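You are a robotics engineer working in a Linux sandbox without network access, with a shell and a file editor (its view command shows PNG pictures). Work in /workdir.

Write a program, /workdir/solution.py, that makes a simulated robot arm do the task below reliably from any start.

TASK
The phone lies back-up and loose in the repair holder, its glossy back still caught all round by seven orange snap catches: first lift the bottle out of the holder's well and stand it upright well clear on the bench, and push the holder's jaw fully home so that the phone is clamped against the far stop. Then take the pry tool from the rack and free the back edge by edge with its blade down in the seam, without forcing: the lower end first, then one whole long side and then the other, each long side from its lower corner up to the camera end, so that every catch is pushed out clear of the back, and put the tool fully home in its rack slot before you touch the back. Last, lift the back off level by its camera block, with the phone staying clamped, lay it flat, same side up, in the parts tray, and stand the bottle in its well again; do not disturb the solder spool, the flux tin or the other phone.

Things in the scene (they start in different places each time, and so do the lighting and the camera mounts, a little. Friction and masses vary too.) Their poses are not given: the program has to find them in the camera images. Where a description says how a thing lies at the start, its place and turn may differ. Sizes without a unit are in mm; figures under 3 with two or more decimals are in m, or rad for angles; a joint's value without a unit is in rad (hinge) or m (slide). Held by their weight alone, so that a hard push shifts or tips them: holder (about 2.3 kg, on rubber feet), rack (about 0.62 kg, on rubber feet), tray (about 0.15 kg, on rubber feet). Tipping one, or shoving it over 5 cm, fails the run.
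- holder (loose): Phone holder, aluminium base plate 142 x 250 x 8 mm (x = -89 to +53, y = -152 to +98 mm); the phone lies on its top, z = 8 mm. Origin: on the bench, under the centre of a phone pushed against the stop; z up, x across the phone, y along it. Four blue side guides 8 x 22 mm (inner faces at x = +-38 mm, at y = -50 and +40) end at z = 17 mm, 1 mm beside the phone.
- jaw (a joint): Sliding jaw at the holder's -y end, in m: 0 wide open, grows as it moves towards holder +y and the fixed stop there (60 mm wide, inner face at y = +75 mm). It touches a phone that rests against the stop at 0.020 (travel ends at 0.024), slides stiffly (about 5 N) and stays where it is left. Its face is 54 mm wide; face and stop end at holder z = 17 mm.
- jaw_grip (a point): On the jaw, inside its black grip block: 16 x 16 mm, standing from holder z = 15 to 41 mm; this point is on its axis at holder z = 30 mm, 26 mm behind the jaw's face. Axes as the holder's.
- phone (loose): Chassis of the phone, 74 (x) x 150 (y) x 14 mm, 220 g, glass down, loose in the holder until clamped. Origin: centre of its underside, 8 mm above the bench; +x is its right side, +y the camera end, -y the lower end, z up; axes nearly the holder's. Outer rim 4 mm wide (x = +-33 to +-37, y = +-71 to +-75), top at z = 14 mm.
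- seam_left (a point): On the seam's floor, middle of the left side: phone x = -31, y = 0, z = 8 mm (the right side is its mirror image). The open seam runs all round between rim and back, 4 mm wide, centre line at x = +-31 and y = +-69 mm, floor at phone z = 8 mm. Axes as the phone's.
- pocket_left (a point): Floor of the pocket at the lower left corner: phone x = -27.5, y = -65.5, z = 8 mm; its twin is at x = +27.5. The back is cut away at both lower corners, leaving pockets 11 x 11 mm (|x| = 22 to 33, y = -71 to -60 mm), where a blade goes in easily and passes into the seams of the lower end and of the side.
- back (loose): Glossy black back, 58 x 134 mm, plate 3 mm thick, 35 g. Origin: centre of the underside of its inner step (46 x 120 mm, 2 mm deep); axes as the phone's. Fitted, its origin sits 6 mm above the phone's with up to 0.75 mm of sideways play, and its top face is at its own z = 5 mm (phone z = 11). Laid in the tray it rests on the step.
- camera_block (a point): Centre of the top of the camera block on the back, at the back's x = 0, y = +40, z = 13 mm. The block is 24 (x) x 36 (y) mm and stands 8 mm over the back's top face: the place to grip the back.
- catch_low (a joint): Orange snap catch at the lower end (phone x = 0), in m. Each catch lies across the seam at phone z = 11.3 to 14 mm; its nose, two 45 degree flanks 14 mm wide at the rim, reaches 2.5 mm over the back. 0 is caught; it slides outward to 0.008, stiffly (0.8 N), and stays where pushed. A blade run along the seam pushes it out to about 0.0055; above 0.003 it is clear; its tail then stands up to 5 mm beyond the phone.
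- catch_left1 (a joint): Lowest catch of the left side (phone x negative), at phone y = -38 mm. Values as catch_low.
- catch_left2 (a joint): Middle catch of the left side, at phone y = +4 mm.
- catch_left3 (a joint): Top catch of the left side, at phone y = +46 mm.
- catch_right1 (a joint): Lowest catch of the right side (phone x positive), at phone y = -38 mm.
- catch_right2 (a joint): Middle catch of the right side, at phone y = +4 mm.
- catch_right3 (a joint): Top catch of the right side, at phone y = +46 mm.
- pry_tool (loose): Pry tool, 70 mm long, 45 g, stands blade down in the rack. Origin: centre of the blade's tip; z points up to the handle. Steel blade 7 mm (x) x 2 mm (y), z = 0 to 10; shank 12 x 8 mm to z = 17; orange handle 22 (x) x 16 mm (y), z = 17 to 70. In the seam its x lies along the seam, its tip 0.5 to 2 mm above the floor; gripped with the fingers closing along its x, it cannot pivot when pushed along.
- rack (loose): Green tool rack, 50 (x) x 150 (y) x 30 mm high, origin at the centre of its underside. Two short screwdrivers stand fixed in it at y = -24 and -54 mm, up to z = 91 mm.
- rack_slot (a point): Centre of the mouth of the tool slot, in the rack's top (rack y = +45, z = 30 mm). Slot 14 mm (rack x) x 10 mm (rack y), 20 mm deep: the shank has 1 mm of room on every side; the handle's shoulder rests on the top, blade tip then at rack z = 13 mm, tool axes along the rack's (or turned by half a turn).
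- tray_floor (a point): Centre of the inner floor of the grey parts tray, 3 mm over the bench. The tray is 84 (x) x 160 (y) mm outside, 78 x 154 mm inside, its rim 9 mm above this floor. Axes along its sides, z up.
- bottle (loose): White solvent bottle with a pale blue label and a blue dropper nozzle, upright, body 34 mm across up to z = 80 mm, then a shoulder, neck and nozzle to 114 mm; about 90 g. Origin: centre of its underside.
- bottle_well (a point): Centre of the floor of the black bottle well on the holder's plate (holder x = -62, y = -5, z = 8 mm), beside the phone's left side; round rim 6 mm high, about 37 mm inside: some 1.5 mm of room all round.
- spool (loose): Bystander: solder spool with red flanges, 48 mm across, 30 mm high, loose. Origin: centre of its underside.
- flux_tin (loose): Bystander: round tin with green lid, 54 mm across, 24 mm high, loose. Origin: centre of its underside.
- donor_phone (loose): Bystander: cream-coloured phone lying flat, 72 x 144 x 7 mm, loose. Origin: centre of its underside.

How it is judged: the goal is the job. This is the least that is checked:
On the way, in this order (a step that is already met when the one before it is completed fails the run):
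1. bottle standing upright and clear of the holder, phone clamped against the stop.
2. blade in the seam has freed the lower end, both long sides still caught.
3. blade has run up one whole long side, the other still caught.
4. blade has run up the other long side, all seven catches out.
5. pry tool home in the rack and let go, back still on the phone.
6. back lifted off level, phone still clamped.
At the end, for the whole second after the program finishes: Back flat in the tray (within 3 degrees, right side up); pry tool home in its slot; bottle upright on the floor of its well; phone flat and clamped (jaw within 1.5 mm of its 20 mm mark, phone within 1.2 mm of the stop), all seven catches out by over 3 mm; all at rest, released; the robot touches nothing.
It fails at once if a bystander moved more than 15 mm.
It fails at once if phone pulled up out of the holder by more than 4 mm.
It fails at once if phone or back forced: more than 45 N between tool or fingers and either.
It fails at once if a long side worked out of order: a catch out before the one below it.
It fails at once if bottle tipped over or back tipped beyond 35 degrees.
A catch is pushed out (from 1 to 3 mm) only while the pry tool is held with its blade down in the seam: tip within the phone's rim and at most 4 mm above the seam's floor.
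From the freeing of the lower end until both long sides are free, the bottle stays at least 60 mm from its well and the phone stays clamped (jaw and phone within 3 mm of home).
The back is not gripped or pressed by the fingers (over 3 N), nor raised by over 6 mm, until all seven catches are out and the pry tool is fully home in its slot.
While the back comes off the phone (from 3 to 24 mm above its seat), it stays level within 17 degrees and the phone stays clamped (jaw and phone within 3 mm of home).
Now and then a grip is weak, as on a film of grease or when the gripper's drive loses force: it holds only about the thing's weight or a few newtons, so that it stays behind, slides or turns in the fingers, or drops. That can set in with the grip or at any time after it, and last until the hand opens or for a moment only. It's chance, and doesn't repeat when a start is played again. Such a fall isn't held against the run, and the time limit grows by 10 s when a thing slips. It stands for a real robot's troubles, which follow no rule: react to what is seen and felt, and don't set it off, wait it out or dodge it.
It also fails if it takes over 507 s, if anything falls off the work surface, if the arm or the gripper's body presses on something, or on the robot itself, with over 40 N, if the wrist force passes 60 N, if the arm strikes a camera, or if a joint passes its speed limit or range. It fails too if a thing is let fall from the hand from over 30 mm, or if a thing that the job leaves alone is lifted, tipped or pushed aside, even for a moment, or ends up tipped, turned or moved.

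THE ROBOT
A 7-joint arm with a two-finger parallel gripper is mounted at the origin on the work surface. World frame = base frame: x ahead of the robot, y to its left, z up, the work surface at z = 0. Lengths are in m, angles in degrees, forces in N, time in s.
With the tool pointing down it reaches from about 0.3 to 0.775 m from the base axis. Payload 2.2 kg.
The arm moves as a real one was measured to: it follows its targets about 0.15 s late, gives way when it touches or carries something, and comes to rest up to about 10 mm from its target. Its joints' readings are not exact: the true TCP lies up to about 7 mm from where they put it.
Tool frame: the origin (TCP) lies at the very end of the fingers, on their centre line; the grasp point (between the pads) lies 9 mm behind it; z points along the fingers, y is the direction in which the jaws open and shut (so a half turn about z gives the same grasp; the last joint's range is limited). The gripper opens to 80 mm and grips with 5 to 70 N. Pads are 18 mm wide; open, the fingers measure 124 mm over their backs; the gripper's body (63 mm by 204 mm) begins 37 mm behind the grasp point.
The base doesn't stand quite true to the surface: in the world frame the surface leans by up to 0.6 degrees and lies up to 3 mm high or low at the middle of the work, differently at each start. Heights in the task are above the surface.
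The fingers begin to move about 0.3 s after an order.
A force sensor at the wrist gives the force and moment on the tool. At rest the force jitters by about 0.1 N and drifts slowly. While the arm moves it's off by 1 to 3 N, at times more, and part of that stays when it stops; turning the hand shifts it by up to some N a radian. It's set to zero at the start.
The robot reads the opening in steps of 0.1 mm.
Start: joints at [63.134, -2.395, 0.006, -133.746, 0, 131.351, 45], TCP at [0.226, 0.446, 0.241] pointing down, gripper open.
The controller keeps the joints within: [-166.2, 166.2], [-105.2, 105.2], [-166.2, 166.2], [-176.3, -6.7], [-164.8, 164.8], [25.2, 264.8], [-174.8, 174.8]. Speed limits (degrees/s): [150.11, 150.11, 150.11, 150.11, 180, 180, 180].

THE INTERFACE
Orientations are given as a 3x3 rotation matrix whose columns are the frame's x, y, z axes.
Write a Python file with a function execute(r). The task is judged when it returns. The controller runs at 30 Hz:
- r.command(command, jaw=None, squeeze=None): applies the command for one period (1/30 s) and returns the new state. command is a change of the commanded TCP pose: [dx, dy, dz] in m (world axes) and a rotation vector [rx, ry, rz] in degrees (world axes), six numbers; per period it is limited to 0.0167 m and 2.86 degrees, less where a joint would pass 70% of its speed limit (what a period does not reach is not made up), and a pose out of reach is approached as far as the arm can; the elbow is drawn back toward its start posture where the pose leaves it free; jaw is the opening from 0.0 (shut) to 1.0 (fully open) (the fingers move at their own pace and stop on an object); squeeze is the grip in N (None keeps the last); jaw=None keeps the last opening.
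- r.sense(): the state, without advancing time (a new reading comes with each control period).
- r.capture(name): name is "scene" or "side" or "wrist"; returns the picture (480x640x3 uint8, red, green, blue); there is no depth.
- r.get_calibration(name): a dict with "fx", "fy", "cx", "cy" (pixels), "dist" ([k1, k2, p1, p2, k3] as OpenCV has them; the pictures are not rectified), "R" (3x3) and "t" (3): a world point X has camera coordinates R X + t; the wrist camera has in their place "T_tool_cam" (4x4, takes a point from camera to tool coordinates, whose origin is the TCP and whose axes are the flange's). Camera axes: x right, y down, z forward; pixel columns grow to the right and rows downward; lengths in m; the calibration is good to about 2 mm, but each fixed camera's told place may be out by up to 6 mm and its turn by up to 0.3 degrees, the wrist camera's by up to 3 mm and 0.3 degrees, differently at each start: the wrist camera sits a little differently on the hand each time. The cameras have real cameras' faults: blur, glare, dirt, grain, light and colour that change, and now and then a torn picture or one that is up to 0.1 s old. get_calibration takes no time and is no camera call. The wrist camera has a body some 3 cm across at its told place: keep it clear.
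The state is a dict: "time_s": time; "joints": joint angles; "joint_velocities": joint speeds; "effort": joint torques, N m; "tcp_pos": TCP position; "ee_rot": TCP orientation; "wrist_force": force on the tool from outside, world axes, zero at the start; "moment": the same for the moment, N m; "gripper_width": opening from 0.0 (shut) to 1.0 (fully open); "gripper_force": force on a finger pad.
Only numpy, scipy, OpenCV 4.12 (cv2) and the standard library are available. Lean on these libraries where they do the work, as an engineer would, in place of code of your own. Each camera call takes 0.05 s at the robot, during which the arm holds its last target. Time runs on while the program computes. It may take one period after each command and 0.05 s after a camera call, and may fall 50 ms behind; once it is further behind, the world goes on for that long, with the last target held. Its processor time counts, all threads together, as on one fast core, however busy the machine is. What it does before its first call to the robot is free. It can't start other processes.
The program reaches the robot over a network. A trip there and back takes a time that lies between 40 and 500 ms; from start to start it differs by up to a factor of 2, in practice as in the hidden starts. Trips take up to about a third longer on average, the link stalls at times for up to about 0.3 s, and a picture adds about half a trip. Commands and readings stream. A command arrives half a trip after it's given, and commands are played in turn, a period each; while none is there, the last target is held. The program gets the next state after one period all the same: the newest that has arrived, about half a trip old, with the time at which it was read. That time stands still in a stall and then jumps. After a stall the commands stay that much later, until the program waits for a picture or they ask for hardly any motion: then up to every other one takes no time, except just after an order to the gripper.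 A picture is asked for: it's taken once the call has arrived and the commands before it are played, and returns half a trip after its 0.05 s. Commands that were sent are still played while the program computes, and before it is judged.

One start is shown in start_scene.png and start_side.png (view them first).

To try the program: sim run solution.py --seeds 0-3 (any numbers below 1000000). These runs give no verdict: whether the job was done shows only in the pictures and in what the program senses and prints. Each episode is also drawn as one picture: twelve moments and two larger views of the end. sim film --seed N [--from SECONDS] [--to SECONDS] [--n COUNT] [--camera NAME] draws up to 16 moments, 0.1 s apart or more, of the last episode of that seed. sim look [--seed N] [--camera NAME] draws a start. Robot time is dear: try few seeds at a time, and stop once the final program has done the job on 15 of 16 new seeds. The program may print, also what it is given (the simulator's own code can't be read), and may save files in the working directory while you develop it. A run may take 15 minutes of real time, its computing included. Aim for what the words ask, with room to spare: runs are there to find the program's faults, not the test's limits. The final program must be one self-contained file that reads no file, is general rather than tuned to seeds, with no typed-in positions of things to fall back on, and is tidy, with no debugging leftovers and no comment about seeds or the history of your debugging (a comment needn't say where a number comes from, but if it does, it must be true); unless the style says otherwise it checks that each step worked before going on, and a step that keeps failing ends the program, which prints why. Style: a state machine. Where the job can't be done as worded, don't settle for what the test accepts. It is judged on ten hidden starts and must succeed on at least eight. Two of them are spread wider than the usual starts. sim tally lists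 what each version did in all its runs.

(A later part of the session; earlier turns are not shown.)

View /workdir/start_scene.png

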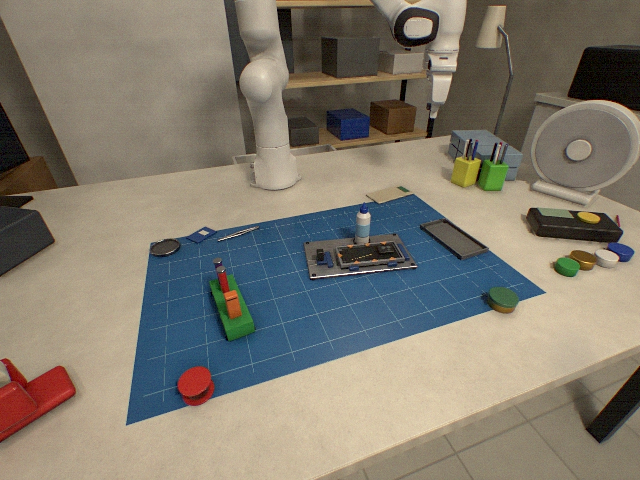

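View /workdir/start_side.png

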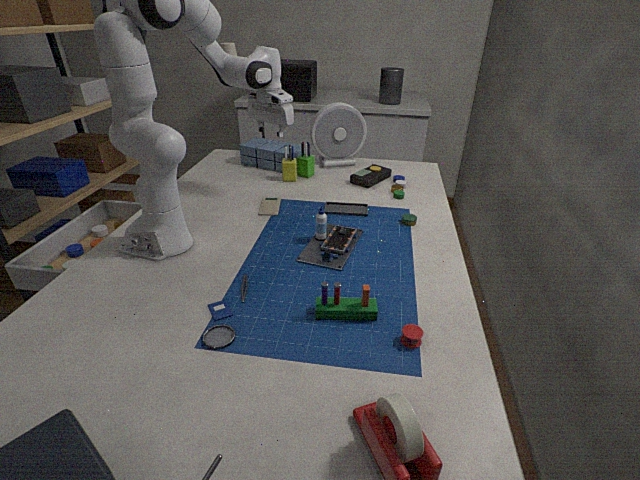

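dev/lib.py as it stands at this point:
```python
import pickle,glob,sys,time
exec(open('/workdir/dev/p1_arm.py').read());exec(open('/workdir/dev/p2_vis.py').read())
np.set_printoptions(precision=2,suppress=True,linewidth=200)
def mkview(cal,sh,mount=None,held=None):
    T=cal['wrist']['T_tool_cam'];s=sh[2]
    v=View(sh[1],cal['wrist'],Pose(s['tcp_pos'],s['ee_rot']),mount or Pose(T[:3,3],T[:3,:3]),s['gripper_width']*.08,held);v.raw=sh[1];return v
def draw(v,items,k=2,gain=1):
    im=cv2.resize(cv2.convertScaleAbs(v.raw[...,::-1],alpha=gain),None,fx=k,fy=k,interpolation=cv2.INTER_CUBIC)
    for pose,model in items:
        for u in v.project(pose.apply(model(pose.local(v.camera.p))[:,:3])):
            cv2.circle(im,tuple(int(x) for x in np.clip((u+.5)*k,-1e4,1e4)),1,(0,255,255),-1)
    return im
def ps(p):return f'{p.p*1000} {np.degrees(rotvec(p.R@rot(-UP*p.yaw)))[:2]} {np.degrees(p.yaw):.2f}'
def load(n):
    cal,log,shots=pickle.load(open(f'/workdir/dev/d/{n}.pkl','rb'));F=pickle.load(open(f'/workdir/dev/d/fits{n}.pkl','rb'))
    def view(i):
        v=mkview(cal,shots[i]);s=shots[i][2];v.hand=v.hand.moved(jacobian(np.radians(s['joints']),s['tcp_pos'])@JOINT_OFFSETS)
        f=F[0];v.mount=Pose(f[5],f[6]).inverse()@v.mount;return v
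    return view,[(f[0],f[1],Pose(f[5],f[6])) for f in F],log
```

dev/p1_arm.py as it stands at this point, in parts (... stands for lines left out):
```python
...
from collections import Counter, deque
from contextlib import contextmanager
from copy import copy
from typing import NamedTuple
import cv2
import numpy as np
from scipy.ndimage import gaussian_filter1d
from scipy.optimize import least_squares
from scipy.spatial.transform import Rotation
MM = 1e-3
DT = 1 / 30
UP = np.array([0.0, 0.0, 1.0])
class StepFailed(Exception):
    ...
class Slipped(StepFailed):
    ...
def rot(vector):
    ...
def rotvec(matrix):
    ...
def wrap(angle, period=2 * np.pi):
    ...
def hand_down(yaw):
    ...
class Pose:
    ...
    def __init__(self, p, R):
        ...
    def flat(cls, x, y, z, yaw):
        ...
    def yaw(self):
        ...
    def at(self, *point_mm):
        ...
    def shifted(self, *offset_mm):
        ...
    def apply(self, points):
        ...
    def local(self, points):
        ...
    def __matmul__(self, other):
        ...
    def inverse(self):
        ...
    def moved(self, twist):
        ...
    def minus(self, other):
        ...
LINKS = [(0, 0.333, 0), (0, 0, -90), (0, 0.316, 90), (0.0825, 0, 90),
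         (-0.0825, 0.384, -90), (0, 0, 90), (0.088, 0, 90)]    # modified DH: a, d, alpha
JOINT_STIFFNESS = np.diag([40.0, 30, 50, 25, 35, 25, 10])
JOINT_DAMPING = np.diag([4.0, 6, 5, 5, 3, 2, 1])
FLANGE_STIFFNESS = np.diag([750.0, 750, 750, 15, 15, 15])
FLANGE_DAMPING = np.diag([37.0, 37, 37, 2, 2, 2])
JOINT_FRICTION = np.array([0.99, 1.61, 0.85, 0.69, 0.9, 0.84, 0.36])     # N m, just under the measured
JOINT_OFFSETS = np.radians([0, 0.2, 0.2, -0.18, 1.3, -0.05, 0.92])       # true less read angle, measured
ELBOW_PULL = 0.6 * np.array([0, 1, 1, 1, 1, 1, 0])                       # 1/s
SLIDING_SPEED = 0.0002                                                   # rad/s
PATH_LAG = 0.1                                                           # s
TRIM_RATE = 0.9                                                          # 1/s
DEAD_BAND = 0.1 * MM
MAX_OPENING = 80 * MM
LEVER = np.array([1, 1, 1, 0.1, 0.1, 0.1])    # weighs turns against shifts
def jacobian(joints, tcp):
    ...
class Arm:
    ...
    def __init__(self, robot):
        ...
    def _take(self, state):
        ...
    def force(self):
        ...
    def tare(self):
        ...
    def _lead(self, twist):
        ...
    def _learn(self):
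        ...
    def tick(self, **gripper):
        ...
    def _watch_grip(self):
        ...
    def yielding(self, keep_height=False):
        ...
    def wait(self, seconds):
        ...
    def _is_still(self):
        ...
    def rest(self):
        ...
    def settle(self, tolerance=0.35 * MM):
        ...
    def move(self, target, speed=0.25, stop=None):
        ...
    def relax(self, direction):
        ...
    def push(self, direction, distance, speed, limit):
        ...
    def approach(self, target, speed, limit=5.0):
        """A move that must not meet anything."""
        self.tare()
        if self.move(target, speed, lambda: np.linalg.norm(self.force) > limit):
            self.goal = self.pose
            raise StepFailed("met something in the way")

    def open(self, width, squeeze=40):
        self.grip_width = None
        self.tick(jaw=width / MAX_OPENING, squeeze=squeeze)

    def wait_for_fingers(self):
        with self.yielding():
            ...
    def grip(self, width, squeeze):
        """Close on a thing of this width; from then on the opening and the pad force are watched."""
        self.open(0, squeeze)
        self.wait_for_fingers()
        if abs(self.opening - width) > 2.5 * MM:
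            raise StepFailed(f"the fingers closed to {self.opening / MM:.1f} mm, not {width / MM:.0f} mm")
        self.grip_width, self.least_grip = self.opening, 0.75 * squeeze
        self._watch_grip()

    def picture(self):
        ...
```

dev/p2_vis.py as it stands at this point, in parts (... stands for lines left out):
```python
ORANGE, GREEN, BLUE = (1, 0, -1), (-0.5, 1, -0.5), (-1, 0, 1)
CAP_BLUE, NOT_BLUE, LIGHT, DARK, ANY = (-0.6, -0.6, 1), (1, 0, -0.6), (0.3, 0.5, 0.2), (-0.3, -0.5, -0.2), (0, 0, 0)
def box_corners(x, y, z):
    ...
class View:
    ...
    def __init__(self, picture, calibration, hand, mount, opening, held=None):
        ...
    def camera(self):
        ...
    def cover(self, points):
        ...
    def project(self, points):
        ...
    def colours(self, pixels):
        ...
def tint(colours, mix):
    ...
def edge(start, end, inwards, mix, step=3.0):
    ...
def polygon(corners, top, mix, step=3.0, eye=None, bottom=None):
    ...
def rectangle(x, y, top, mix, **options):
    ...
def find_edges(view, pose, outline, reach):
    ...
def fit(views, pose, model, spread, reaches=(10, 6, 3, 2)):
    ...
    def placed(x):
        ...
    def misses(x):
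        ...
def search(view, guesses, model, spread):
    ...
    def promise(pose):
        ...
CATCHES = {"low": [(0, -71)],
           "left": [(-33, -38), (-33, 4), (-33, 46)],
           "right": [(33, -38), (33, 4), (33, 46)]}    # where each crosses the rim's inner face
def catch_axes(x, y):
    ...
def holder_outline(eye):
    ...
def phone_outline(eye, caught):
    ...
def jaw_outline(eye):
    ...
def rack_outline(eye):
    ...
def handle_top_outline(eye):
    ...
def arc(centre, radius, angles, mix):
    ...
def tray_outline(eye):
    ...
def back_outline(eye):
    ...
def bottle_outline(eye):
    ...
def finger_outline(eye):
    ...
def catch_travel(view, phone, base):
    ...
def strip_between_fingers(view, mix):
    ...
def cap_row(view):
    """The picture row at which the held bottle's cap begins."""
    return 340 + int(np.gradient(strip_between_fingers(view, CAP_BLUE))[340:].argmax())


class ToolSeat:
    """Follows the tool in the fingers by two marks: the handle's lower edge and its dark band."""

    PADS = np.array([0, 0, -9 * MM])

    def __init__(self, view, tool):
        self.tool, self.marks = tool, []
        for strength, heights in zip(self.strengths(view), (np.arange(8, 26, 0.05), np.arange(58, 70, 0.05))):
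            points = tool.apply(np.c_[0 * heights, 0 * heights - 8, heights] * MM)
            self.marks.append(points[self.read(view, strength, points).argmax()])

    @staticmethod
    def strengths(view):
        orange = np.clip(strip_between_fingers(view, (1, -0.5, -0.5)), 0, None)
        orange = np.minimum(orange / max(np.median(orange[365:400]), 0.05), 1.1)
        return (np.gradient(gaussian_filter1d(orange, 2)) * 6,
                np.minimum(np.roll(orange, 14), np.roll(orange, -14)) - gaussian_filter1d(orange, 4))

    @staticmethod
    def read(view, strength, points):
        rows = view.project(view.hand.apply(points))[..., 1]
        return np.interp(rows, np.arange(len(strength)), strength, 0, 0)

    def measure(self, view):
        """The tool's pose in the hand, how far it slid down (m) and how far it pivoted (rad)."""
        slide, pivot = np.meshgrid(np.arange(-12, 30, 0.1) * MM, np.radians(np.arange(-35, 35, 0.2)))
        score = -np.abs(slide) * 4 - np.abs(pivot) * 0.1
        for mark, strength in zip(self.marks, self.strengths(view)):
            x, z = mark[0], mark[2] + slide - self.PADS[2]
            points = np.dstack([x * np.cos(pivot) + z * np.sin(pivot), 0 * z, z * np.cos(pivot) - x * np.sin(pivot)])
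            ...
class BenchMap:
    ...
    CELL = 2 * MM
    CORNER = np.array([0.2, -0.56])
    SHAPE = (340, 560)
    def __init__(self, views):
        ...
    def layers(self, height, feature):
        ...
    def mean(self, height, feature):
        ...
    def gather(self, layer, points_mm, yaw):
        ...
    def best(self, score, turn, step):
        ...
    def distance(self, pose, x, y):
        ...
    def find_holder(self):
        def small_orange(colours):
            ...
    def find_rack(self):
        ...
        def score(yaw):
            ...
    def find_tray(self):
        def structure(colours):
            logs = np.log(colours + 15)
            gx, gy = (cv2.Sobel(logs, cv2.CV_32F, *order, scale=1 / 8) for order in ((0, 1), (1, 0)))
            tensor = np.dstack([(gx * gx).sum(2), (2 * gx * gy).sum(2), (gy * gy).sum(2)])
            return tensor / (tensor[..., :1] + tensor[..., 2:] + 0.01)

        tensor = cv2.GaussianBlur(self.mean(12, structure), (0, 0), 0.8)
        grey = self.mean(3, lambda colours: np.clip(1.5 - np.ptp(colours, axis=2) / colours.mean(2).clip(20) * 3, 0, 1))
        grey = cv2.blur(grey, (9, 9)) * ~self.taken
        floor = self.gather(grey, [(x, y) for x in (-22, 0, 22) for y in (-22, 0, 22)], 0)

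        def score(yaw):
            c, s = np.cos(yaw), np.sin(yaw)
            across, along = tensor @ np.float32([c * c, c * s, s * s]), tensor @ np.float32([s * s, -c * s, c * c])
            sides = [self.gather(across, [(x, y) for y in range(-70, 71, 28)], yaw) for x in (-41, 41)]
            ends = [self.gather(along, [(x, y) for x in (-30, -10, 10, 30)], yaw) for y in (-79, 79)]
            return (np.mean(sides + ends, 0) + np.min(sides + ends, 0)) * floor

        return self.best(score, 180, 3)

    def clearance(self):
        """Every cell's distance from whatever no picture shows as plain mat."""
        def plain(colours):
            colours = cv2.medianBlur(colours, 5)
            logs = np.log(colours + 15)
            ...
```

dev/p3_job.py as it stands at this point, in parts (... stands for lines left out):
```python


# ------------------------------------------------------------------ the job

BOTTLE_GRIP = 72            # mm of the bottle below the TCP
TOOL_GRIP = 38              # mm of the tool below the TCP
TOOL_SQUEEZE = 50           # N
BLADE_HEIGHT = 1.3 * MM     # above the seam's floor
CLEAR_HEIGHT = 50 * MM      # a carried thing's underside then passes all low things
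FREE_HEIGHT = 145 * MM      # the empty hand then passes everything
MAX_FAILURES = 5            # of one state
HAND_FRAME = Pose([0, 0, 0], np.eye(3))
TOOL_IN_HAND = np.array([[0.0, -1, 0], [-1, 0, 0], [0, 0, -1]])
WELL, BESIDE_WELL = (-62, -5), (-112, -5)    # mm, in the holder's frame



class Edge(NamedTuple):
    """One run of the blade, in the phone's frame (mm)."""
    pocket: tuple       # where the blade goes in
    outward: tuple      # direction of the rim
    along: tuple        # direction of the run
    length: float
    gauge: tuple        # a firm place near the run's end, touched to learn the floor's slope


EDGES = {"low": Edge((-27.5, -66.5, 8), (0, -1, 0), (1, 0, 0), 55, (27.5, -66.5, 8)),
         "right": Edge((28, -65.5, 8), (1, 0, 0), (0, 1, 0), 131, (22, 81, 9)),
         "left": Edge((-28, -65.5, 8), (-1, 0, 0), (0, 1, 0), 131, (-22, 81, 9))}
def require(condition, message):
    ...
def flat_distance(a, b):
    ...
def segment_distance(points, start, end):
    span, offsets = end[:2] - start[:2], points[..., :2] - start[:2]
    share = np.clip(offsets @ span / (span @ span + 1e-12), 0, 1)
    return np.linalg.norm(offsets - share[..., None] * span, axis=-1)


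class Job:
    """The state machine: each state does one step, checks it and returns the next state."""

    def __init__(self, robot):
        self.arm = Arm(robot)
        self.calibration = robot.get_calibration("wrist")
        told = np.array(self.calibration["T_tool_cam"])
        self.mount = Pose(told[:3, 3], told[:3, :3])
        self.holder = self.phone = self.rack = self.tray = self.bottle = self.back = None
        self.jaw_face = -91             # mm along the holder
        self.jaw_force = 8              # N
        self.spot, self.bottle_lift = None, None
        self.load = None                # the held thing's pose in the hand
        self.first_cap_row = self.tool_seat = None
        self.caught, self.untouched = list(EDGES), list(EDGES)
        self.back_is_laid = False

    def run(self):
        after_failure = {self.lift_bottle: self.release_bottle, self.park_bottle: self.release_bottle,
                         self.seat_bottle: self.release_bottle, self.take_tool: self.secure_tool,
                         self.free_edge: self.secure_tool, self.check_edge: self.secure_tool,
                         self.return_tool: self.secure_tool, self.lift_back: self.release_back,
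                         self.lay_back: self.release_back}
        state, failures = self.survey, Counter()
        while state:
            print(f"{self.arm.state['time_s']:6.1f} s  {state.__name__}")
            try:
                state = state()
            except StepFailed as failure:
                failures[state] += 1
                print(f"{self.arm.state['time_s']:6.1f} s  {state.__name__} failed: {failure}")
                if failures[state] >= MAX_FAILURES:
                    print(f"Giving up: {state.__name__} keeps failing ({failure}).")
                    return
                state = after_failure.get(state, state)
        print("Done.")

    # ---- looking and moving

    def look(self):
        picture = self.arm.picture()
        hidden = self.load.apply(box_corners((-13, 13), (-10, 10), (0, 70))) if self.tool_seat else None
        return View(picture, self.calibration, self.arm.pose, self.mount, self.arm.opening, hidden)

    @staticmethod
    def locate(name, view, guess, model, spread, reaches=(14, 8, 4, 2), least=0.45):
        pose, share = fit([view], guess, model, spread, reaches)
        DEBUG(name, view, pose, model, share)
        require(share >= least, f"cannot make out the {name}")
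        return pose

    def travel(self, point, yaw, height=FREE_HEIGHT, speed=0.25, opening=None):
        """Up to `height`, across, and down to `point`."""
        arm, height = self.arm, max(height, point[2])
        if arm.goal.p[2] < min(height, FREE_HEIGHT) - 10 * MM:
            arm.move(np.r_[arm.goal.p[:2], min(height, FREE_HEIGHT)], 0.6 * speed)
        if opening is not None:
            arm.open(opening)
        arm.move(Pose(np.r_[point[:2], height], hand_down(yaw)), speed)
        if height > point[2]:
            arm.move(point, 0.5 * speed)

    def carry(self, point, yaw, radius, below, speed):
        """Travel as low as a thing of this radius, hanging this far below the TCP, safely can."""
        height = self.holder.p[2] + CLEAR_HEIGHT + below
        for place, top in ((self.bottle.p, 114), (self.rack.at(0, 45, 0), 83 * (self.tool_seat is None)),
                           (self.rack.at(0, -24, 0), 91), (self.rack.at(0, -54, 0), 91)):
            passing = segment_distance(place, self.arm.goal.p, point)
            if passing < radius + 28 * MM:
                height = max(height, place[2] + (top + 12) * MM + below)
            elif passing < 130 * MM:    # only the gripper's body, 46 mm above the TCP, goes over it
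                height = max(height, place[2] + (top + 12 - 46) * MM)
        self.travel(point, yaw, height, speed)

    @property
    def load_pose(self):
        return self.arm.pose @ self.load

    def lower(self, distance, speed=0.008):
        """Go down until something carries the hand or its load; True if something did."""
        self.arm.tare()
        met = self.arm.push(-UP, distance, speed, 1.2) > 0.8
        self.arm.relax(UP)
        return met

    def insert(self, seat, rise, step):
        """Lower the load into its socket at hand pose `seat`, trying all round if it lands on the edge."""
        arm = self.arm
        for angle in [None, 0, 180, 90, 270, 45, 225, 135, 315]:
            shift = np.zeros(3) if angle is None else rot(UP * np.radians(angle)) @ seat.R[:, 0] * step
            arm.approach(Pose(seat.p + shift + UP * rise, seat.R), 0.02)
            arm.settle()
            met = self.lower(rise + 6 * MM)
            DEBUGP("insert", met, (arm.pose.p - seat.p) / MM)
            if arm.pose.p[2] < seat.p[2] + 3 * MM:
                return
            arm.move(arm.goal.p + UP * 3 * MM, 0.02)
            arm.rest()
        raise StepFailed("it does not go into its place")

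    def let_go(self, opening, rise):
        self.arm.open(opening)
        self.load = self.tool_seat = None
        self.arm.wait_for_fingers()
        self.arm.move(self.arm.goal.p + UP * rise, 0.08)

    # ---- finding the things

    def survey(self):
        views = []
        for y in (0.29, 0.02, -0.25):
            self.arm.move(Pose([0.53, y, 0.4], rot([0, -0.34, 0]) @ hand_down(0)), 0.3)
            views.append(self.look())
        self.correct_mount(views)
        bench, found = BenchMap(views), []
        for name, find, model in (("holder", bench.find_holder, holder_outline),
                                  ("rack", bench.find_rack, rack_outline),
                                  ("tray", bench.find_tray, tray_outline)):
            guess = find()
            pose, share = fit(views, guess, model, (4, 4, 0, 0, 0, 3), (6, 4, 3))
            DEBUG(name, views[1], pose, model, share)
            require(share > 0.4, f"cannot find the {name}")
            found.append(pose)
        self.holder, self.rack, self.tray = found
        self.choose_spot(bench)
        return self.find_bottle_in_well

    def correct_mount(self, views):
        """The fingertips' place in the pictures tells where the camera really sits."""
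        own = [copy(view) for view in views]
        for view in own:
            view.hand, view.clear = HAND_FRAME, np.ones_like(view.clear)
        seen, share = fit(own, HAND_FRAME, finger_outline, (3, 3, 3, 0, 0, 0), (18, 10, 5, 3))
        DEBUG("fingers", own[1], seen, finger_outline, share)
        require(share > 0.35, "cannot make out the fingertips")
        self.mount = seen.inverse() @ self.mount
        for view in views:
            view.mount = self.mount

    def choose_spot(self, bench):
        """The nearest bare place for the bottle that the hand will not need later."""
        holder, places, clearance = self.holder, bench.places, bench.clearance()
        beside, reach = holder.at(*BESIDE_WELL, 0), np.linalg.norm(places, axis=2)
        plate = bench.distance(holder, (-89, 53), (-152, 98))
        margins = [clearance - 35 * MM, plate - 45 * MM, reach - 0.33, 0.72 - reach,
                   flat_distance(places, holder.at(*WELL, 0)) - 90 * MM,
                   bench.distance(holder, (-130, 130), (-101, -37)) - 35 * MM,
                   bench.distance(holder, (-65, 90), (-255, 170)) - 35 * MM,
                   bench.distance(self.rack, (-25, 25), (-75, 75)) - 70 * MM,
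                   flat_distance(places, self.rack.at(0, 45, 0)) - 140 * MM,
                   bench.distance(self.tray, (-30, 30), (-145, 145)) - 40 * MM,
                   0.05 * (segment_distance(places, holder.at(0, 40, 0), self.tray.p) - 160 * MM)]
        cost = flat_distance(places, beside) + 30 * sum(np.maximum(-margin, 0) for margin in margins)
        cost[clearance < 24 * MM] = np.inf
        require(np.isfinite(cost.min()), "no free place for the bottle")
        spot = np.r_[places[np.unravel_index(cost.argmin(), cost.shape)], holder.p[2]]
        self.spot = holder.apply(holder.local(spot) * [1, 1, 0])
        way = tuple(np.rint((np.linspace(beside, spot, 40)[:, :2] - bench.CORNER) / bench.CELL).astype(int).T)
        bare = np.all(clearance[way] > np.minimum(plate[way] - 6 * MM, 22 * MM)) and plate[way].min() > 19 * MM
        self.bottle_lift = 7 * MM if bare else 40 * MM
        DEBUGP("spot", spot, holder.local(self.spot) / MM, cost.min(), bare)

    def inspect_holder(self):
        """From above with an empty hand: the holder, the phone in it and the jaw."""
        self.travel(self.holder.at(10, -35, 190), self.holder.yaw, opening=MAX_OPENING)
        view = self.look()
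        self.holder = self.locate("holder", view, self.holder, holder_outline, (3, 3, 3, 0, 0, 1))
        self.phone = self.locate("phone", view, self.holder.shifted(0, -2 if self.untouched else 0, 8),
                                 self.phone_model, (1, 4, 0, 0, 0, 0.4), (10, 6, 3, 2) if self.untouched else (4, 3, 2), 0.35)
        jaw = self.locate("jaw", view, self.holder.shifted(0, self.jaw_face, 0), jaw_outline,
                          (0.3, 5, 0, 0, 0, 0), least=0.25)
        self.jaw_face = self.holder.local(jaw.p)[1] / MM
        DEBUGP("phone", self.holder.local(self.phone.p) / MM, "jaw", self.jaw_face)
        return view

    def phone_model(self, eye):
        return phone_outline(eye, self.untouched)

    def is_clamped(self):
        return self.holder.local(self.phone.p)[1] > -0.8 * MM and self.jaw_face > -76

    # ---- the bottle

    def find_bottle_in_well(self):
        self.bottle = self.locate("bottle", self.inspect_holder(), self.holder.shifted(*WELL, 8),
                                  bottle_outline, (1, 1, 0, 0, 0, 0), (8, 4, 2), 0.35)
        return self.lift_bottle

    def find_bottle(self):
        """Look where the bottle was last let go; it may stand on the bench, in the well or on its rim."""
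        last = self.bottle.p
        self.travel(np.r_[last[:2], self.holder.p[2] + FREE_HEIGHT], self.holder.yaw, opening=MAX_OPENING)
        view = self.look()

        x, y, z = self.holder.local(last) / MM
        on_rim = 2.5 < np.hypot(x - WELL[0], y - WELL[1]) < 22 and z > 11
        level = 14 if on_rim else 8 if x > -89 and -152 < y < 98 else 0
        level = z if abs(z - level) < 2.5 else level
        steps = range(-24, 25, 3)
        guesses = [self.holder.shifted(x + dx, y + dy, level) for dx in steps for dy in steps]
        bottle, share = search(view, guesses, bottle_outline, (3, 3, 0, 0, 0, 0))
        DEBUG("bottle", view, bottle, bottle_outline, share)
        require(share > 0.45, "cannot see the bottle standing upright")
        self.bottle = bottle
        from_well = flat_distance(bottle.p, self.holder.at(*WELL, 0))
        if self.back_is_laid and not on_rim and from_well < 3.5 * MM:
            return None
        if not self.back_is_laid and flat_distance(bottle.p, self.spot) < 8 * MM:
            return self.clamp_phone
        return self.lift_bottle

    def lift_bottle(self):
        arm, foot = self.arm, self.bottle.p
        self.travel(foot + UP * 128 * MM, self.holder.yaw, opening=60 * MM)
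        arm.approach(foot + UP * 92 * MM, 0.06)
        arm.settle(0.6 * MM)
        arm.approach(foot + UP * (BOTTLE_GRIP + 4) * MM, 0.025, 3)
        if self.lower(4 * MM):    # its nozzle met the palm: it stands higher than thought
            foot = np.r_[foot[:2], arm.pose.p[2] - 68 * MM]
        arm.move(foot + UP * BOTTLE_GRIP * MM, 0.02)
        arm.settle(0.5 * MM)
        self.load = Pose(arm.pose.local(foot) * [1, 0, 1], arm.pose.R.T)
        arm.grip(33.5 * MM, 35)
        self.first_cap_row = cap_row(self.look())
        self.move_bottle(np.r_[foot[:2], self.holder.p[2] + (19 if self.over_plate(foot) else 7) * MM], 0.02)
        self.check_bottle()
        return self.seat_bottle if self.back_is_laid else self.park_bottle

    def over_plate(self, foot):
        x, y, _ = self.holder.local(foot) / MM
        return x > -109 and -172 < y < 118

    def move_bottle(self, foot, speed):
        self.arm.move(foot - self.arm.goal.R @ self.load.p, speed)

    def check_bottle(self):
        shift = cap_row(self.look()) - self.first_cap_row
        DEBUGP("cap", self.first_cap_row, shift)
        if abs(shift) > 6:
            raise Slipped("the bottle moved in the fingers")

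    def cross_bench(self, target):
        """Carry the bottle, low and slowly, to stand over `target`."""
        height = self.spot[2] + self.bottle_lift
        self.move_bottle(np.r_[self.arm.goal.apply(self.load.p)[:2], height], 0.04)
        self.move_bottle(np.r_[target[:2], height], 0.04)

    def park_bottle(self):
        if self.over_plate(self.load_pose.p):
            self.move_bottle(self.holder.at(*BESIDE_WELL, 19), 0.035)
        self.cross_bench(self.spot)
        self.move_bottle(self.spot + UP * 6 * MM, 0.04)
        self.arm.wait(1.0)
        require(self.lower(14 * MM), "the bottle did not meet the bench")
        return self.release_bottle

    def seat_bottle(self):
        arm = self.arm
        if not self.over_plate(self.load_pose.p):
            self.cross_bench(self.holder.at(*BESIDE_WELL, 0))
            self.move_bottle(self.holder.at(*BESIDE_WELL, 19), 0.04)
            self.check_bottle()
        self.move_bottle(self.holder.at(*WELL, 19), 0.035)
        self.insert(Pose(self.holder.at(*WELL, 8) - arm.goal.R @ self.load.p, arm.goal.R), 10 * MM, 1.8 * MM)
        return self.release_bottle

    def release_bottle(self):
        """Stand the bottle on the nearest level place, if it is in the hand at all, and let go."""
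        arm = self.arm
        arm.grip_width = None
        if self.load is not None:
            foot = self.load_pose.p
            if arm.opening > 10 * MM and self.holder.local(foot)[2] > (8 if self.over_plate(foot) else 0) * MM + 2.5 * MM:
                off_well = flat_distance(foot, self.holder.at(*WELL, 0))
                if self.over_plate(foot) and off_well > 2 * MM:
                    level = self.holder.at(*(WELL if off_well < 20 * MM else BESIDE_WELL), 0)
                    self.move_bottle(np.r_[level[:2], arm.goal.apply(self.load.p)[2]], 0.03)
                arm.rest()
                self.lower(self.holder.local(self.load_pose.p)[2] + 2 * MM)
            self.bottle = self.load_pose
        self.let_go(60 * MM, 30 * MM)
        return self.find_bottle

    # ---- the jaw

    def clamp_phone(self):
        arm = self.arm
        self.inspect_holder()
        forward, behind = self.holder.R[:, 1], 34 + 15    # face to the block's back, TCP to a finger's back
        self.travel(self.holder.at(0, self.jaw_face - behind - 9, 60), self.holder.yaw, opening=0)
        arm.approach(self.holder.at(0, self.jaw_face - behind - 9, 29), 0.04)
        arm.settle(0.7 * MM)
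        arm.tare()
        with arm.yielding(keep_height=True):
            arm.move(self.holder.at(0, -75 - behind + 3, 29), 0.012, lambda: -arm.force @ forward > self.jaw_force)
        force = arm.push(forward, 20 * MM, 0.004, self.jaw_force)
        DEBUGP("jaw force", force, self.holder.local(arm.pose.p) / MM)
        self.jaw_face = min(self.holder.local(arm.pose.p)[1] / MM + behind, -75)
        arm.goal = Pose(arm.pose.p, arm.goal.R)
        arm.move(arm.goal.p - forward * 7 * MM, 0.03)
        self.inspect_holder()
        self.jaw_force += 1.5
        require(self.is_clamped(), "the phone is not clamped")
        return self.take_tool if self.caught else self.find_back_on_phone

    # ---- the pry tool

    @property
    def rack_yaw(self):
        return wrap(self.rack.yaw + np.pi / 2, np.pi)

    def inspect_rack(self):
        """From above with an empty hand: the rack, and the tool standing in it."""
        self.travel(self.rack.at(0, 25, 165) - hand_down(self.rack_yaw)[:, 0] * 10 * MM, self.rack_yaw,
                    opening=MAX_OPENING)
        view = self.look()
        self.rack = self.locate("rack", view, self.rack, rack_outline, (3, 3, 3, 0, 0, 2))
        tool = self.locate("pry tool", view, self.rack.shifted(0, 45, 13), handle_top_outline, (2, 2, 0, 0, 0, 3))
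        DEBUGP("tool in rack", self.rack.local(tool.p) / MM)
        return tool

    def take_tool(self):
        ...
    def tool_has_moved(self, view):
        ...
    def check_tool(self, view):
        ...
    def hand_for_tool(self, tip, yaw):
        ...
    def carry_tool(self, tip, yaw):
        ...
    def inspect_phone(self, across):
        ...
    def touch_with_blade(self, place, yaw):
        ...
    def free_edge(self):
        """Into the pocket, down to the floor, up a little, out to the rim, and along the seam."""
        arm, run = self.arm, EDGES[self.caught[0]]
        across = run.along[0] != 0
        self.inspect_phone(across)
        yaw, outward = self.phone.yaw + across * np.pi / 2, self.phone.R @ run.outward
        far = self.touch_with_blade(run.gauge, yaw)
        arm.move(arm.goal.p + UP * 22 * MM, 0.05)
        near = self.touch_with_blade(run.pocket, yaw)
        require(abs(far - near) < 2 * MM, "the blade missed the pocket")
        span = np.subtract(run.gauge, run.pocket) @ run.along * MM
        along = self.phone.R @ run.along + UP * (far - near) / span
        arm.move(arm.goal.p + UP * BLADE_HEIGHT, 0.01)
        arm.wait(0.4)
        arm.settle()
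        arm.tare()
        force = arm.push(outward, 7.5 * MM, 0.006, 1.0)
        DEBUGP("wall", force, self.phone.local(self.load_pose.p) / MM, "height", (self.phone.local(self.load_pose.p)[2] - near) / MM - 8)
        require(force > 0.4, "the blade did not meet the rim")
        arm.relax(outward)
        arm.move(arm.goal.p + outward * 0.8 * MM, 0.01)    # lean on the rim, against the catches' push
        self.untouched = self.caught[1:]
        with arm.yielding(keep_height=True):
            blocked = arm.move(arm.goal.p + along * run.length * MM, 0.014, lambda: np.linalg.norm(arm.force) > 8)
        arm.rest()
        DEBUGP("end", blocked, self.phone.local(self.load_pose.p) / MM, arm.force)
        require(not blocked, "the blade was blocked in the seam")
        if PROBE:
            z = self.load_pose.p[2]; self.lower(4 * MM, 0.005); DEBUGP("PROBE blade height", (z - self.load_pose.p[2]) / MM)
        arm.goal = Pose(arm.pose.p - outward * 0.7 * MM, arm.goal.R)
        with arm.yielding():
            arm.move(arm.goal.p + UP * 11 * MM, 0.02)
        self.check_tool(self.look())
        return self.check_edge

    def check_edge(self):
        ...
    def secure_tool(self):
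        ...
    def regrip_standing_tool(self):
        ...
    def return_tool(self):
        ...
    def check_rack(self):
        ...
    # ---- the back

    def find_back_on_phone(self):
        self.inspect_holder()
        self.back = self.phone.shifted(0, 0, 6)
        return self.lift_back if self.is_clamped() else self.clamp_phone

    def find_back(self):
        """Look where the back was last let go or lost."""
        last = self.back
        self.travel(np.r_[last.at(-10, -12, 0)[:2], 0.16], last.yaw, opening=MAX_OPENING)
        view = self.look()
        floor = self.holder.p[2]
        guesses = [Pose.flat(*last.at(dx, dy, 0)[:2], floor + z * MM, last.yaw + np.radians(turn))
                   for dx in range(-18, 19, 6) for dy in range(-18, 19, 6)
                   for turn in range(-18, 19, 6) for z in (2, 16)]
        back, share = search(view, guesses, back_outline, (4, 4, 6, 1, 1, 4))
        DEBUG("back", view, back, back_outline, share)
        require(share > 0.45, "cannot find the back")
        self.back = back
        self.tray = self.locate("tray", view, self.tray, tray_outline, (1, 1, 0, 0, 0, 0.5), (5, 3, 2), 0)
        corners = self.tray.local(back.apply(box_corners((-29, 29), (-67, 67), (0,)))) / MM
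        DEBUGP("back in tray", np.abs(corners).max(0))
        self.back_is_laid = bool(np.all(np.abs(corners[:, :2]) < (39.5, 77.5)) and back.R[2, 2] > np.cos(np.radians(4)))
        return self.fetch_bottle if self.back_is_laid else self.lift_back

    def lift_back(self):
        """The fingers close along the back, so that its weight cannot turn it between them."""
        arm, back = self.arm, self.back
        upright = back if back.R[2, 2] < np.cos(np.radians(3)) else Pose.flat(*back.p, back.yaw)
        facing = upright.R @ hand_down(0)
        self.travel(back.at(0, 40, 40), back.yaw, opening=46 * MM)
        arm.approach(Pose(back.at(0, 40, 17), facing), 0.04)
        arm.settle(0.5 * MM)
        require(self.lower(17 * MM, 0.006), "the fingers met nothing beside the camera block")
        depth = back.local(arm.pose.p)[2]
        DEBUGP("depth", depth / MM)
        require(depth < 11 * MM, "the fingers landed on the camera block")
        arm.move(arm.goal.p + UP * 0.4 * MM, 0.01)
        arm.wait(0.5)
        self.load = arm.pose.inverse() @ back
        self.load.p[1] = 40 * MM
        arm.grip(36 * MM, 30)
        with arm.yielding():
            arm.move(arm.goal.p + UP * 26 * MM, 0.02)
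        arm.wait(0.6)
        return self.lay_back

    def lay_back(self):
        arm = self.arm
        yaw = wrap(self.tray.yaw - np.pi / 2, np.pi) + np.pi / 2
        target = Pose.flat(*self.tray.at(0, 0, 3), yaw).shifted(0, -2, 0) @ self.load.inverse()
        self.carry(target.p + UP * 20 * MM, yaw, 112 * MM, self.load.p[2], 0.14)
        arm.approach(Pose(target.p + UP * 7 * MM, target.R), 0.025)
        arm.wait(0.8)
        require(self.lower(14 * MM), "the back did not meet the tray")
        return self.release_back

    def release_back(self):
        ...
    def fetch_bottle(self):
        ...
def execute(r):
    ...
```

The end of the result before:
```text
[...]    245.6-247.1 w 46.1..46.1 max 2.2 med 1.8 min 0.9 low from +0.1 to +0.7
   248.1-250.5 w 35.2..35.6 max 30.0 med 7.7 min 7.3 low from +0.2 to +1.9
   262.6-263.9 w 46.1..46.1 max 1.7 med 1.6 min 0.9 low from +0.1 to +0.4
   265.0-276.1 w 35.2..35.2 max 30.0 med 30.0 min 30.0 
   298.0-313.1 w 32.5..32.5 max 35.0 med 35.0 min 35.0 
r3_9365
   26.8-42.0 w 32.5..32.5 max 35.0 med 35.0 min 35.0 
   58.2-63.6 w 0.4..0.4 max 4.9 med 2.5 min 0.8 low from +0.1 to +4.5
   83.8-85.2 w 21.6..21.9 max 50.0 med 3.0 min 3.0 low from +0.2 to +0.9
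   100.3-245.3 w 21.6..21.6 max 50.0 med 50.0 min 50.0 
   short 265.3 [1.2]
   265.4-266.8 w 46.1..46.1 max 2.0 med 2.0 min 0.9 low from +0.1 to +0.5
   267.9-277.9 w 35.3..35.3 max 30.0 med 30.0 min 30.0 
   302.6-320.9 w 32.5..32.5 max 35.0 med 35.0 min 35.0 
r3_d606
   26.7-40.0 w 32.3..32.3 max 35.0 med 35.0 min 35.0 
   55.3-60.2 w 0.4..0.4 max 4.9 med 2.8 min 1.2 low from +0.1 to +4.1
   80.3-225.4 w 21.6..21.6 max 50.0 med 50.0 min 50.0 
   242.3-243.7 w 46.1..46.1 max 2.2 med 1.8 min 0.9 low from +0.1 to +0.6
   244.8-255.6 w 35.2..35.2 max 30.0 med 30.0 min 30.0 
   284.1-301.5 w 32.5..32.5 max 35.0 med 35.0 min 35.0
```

```bash
cd /workdir; sim run --help | head -30; python3 - <<'E'
def sub(s,a,b,n=1):
    assert s.count(a)==n,(a,s.count(a));return s.replace(a,b)
s=open('dev/p1_arm.py').read()
s=sub(s,'def open(self, width, squeeze=40):','def open(self, width, squeeze=None):')
s=sub(s,'0.75 * squeeze','0.94 * squeeze')
open('dev/p1_arm.py','w').write(s)

s=open('dev/p2_vis.py').read()
s=sub(s,'''        return self.best(score, 180, 3)
''','''        pose = self.best(score, 180, 3)
        self.taken |= self.distance(pose, (-20, 20), (-50, 50)) == 0
        return pose
''')
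open('dev/p2_vis.py','w').write(s)

s=open('dev/p3_job.py').read()
s=sub(s,'''TOOL_SQUEEZE = 50           # N
''','''TOOL_SQUEEZE = 50           # N
BACK_SQUEEZE = 16           # N; both fingers together stay well under what the back may bear
''')
s=sub(s,"frame\n\n\n\nclass Edge","frame\n\n\nclass Edge")
s=sub(s,"arm.grip(36 * MM, 30)","arm.grip(36 * MM, BACK_SQUEEZE)")
s=sub(s,"self.holder = self.phone = self.rack","self.bench = self.holder = self.phone = self.rack")
s=sub(s,"        self.spot, self.bottle_lift = None, None\n","""        self.sidestep = np.zeros(3)     # a failed state looks again from a little aside
        self.spot = None                # where the bottle waits
        self.way_is_bare = False        # between the well and that spot
""")
s=sub(s,'''            try:
                state = state()
''','''            self.sidestep = rot(UP * 2.4 * failures[state]) @ [15 * MM, 0, 0] * bool(failures[state])
            try:
                state = state()
''')
s=sub(s,'''    @staticmethod
    def locate(''','''    def look_from(self, point, yaw):
        self.travel(point + self.sidestep, yaw, opening=MAX_OPENING)
        return self.look()

    @staticmethod
    def locate(''')
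a=s.index("    def survey(self)");b=s.index("    def correct_mount")
s=s[:a]+'''    def survey(self):
        views = []
        for y in (0.29, 0.02, -0.25):
            self.arm.move(Pose(self.sidestep + [0.53, y, 0.4], rot([0, -0.34, 0]) @ hand_down(0)), 0.3)
            views.append(self.look())
        self.correct_mount(views)
        self.bench, found = BenchMap(views), []
        for name, find, model in (("holder", self.bench.find_holder, holder_outline),
                                  ("rack", self.bench.find_rack, rack_outline)):
            pose, share = fit(views, find(), model, (4, 4, 0, 0, 0, 3), (6, 4, 3))
            DEBUG(name, views[1], pose, model, share)
            require(share > 0.4, f"cannot find the {name}")
            found.append(pose)
        self.holder, self.rack = found
        self.tray = self.bench.find_tray()
        return self.find_tray

    def find_tray(self):
        """Look closely at what the survey took for the tray; if it is not, try the next likeliest thing."""
        rough = self.tray
        yaw = self.easy_yaw(rough.p, rough.yaw + np.pi / 2)
        view = self.look_from(np.r_[rough.p[:2], 0.19] - hand_down(yaw)[:, 0] * 10 * MM, yaw)
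        guesses = [rough @ Pose.flat(x * MM, y * MM, 0, np.radians(turn))
                   for x in range(-12, 13, 4) for y in range(-16, 17, 4) for turn in range(-8, 9, 4)]
        self.tray, share = search(view, guesses, tray_outline, (3, 3, 2, 0, 0, 2))
        DEBUG("tray", view, self.tray, tray_outline, share)
        if share < 0.65:
            self.tray = self.bench.find_tray() if self.sidestep.any() else rough
            raise StepFailed("cannot make out the tray")
        self.choose_spot()
        return self.find_bottle_in_well

'''+s[b:]
s=sub(s,'''    def choose_spot(self, bench):
        """The nearest bare place for the bottle that the hand will not need later."""
        holder, places, clearance = self.holder, bench.places, bench.clearance()
''','''    def choose_spot(self):
        """The nearest bare place for the bottle that the hand will not need later."""
        bench, holder = self.bench, self.holder
        places, clearance = bench.places, bench.clearance()
''')
s=sub(s,'''        bare = np.all(clearance[way] > np.minimum(plate[way] - 6 * MM, 22 * MM)) and plate[way].min() > 19 * MM
        self.bottle_lift = 7 * MM if bare else 40 * MM
''','''        self.way_is_bare = (np.all(clearance[way] > np.minimum(plate[way] - 6 * MM, 22 * MM))
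                            and plate[way].min() > 19 * MM)
''')
s=sub(s,"cost.min(), bare)","cost.min(), self.way_is_bare)")
s=sub(s,'''        self.travel(self.holder.at(10, -35, 190), self.holder.yaw, opening=MAX_OPENING)
        view = self.look()
''','''        view = self.look_from(self.holder.at(10, -35, 190), self.holder.yaw)
''')
s=sub(s,'''        self.phone = self.locate("phone", view, self.holder.shifted(0, -2 if self.untouched else 0, 8),
                                 self.phone_model, (1, 4, 0, 0, 0, 0.4), (10, 6, 3, 2) if self.untouched else (4, 3, 2), 0.35)
''','''        slack, reaches = (2, (10, 6, 3, 2)) if self.untouched else (0, (4, 3, 2))
        self.phone = self.locate("phone", view, self.holder.shifted(0, -slack, 8), self.phone_model,
                                 (1, 4, 0, 0, 0, 0.4), reaches, 0.35)
''')
s=sub(s,'''        self.travel(np.r_[last[:2], self.holder.p[2] + FREE_HEIGHT], self.holder.yaw, opening=MAX_OPENING)
        view = self.look()

''','''        view = self.look_from(np.r_[last[:2], self.holder.p[2] + FREE_HEIGHT], self.holder.yaw)
''')
a=s.index("    def cross_bench(");b=s.index("    # ---- the jaw")
s=s[:a]+'''    def carry_bottle(self, target, height):
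        """Change to this height (mm) and go on, slowly, until the bottle hangs over `target`."""
        height = self.holder.p[2] + (height if self.way_is_bare else 40) * MM
        self.move_bottle(np.r_[self.arm.goal.apply(self.load.p)[:2], height], 0.04)
        self.move_bottle(np.r_[target[:2], height], 0.04)

    def park_bottle(self):
        if self.way_is_bare and self.over_plate(self.load_pose.p):
            self.carry_bottle(self.holder.at(*BESIDE_WELL, 0), 19)
        self.carry_bottle(self.spot, 7)
        self.move_bottle(self.spot + UP * 6 * MM, 0.04)
        self.arm.wait(1.0)
        require(self.lower(14 * MM), "the bottle did not meet the bench")
        return self.release_bottle

    def seat_bottle(self):
        if self.way_is_bare and not self.over_plate(self.load_pose.p):
            self.carry_bottle(self.holder.at(*BESIDE_WELL, 0), 7)
        self.carry_bottle(self.holder.at(*WELL, 0), 19)
        self.check_bottle()
        self.move_bottle(self.holder.at(*WELL, 19), 0.03)
        facing = self.arm.goal.R
        self.insert(Pose(self.holder.at(*WELL, 8) - facing @ self.load.p, facing), 10 * MM, 1.8 * MM)
        return self.release_bottle

    def nearest_stand(self, foot):
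        """The nearest level place that is known to be free for the bottle."""
        places = [self.holder.at(*WELL, 8), self.spot]
        if flat_distance(foot, self.bottle.p) < 3 * MM:
            places.append(self.bottle.p)
        elif self.way_is_bare:
            beside = self.holder.at(*BESIDE_WELL, 0)
            places.append(beside if self.over_plate(foot) else np.r_[foot[:2], beside[2]])
        return min(places, key=lambda place: flat_distance(place, foot))

    def release_bottle(self):
        """Let go of the bottle; if it still hangs in a weak grip, first stand it down."""
        arm = self.arm
        arm.grip_width = None
        if self.load is not None:
            foot = self.load_pose.p
            stand = self.nearest_stand(foot)
            if arm.opening > 25 * MM and foot[2] > stand[2] + 2.5 * MM:
                self.move_bottle(np.r_[stand[:2], arm.goal.apply(self.load.p)[2]], 0.04)
                arm.settle(0.6 * MM)
                self.lower(self.load_pose.p[2] - stand[2] + 3 * MM)
            self.bottle = self.load_pose
        self.let_go(60 * MM, 30 * MM)
        return self.find_bottle

'''+s[b:]
s=sub(s,'''    @property
    def rack_yaw(self):
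        return wrap(self.rack.yaw + np.pi / 2, np.pi)
''','''    @property
    def rack_yaw(self):
        return self.easy_yaw(self.rack.p, self.rack.yaw + np.pi / 2)
''')
s=sub(s,'''    def look_from(''','''    @staticmethod
    def easy_yaw(place, yaw):
        """Of a heading and its reverse, the one that keeps the last joint far from its limits."""
        middle = np.arctan2(place[1], place[0]) / 2 + np.radians(35)
        return middle + wrap(yaw - middle, np.pi)

    def look_from(''')
s=sub(s,'''        self.travel(self.rack.at(0, 25, 165) - hand_down(self.rack_yaw)[:, 0] * 10 * MM, self.rack_yaw,
                    opening=MAX_OPENING)
        view = self.look()
''','''        view = self.look_from(self.rack.at(0, 25, 165) - hand_down(self.rack_yaw)[:, 0] * 10 * MM, self.rack_yaw)
''')
a=s.index("    def find_back(self)");b=s.index("    def lift_back")
s=s[:a]+'''    def find_back(self):
        """Look where the back was last let go or lost, and further round if it is not there."""
        last = self.back
        view = self.look_from(np.r_[last.at(-10, -12, 0)[:2], 0.16], last.yaw)
        for shift, turn in ((12, 12), (48, 36)):
            shifts = range(-shift, shift + 1, 6)
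            guesses = [Pose.flat(*last.at(dx, dy, 0)[:2], self.holder.p[2] + 9 * MM, last.yaw + np.radians(angle))
                       for dx in shifts for dy in shifts for angle in range(-turn, turn + 1, 6)]
            back, share = search(view, guesses, back_outline, (4, 4, 6, 1, 1, 4))
            if share > 0.75:
                break
        DEBUG("back", view, back, back_outline, share)
        require(share > 0.6, "cannot find the back")
        self.back = back
        corners = self.tray.local(back.apply(box_corners((-29, 29), (-67, 67), (0,)))) / MM
        DEBUGP("back in tray", np.abs(corners).max(0))
        self.back_is_laid = bool(np.all(np.abs(corners[:, :2]) < (39, 77)))    # so it leans on nothing
        return self.fetch_bottle if self.back_is_laid else self.lift_back

'''+s[b:]
s=sub(s,"np.cos(np.radians(3))","np.cos(np.radians(5))")
s=sub(s,"yaw = wrap(self.tray.yaw - np.pi / 2, np.pi) + np.pi / 2","yaw = self.easy_yaw(self.tray.p, self.tray.yaw)")
s=sub(s,'''            met = self.lower(rise + 6 * MM)
            DEBUGP("insert", met, ''','''            self.lower(rise + 6 * MM)
            DEBUGP("insert", ''')
s=sub(s,'''        force = arm.push(forward, 20 * MM, 0.004, self.jaw_force)
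        DEBUGP("jaw force", force, ''','''        arm.push(forward, 20 * MM, 0.004, self.jaw_force)
        DEBUGP("jaw force", arm.force, ''')
a=s.index("        if PROBE:");b=s.index("        arm.goal = Pose(arm.pose.p - outward")
s=s[:a]+s[b:]
open('dev/p3_job.py','w').write(s)
E
cat > dev/inj.py <<'E'

# fault injection: (state, seconds after a condition, kind)
_cmd=_Rec.command
_STATE=[None,0]
_print=print
def print(*a):
    _print(*a)
    w=str(a[0]).split()
    if len(w)==3 and w[1]=='s': _STATE[:]=[w[2],float(w[0])]
def _command(s,c,**k):
    a=_ARM[0];t=a.state['time_s']
    if not hasattr(s,'plan'): s.plan=list(PLAN);s.reclose=None;s.t0=None
    if s.reclose and t>s.reclose and not k: k=dict(jaw=0);s.reclose=None
    elif k: s.reclose=None
    if s.plan and a.grip_width and _STATE[0]==s.plan[0][0] and not k:
        name,cond,delay,kind=s.plan[0]
        if s.t0 is None and cond(a): s.t0=t
        if s.t0 is not None and t>=s.t0+delay:
            _print('   INJECT',name,kind,round(t,1));s.plan.pop(0);s.t0=None
            if kind=='weak': k=dict(jaw=0,squeeze=5)
            else: k=dict(jaw=(a.opening+.003)/.08);s.reclose=t+.3
    return _cmd(s,c,**k)
_Rec.command=_command
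E
cat > dev/goi.sh <<'E'
cd /workdir; (cat dev/p1_arm.py dev/p2_vis.py dev/p3_job.py; echo "_NAME='$1'"; cat dev/rec.py dev/dbg.py dev/inj.py; echo "PLAN=$3") > dev/run_$1.py; sim run dev/run_$1.py --seeds $2 > dev/$1.txt 2>&1
E
bash dev/goi.sh i1 24 "[('park_bottle',lambda a:1,2.8,'weak'),('free_edge',lambda a:1,1.0,'weak'),('free_edge',lambda a:a.pose.p[2]<.062 and np.linalg.norm((a.past[-1].p-a.past[0].p)[:2])>.009,1.0,'weak'),('lay_back',lambda a:1,1.5,'weak')]"; grep -v -E "^ +fit |tool change -?0\.[0-4] -?0\." dev/i1.txt
```

```text
usage: sim run [-h] [--seeds SEEDS] [--film] program

positional arguments:
  program

options:
  -h, --help     show this help message and exit
  --seeds SEEDS
  --film
seed 24: ran (256.97 s, 1.97 s of it while the program computed)
  peaks (forces smoothed over 0.04 s; joint_speed as a share of its limit): {'wrist_N': 9.82, 'joint_speed': 0.4}
  printed:
    TAG fce4
       0.0 s  survey
      11.3 s  find_tray
          15.8 spot [ 0.33 -0.09  0.  ] [-152.1    -9.56    0.  ] 0.04 False
      15.8 s  find_bottle_in_well
          21.9 phone [-0.39 -3.58  8.  ] jaw -94.3
      21.9 s  lift_bottle
          36.5 cap 390 0
      36.5 s  park_bottle
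       INJECT park_bottle weak 39.3
      39.7 s  park_bottle failed: the grip went weak
      39.7 s  release_bottle
      50.6 s  find_bottle
      53.7 s  clamp_phone
          58.0 phone [-0.35 -3.58  8.  ] jaw -94.27
          70.2 jaw force [-0.42 -9.89 -0.61] [   0.2  -124.43   29.29]
          76.2 phone [-0.55 -0.49  8.  ] jaw -74.87
      76.2 s  take_tool
          80.3 tool in rack [ 0.26 44.37 13.  ]
      93.4 s  free_edge
       INJECT free_edge weak 94.5
      94.9 s  free_edge failed: the grip went weak
      94.9 s  secure_tool
      96.9 s  return_tool
          105.7 insert [-0.32  0.46 -0.07]
     109.6 s  take_tool
          113.3 tool in rack [-0.85 44.44 13.  ]
     125.4 s  free_edge
          131.4 tool change -2.8 7.6 [ 19.3 -25.1]
     131.4 s  free_edge failed: the tool moved in the fingers
     131.4 s  secure_tool
          133.1 tool change -2.8 7.8 [ 19.3 -25.1]
     133.1 s  return_tool
          145.4 insert [-0.21 -0.01 -0.15]
     149.2 s  take_tool
          152.9 tool in rack [ 0.45 44.81 13.  ]
          165.6 tool change 0.3 1.0 [ 19.4 -25.4]
     166.3 s  free_edge
          172.3 tool change -2.8 7.0 [ 19.4 -25.4]
     172.3 s  free_edge failed: the tool moved in the fingers
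     172.3 s  secure_tool
          174.0 tool change -2.7 7.2 [ 19.4 -25.4]
     174.0 s  return_tool
          186.4 insert [-0.2   0.04 -0.16]
     190.2 s  take_tool
          193.9 tool in rack [ 0.09 44.6  13.  ]
     207.4 s  free_edge
          213.4 tool change -3.0 7.0 [ 19.9 -25.2]
     213.4 s  free_edge failed: the tool moved in the fingers
     213.4 s  secure_tool
          215.0 tool change -3.0 7.0 [ 19.9 -25.2]
     215.0 s  return_tool
          227.4 insert [-0.2   0.07 -0.16]
     231.0 s  take_tool
          235.1 tool in rack [ 0.06 44.75 13.  ]
          247.9 tool change 0.1 1.2 [ 19.5 -25.1]
     248.6 s  free_edge
          255.1 tool change -2.8 7.6 [ 19.5 -25.1]
     255.1 s  free_edge failed: the tool moved in the fingers
    Giving up: free_edge keeps failing (the tool moved in the fingers).
seed 24 drawn, picture: /workdir/pics/film_19_24.png
1 run
```

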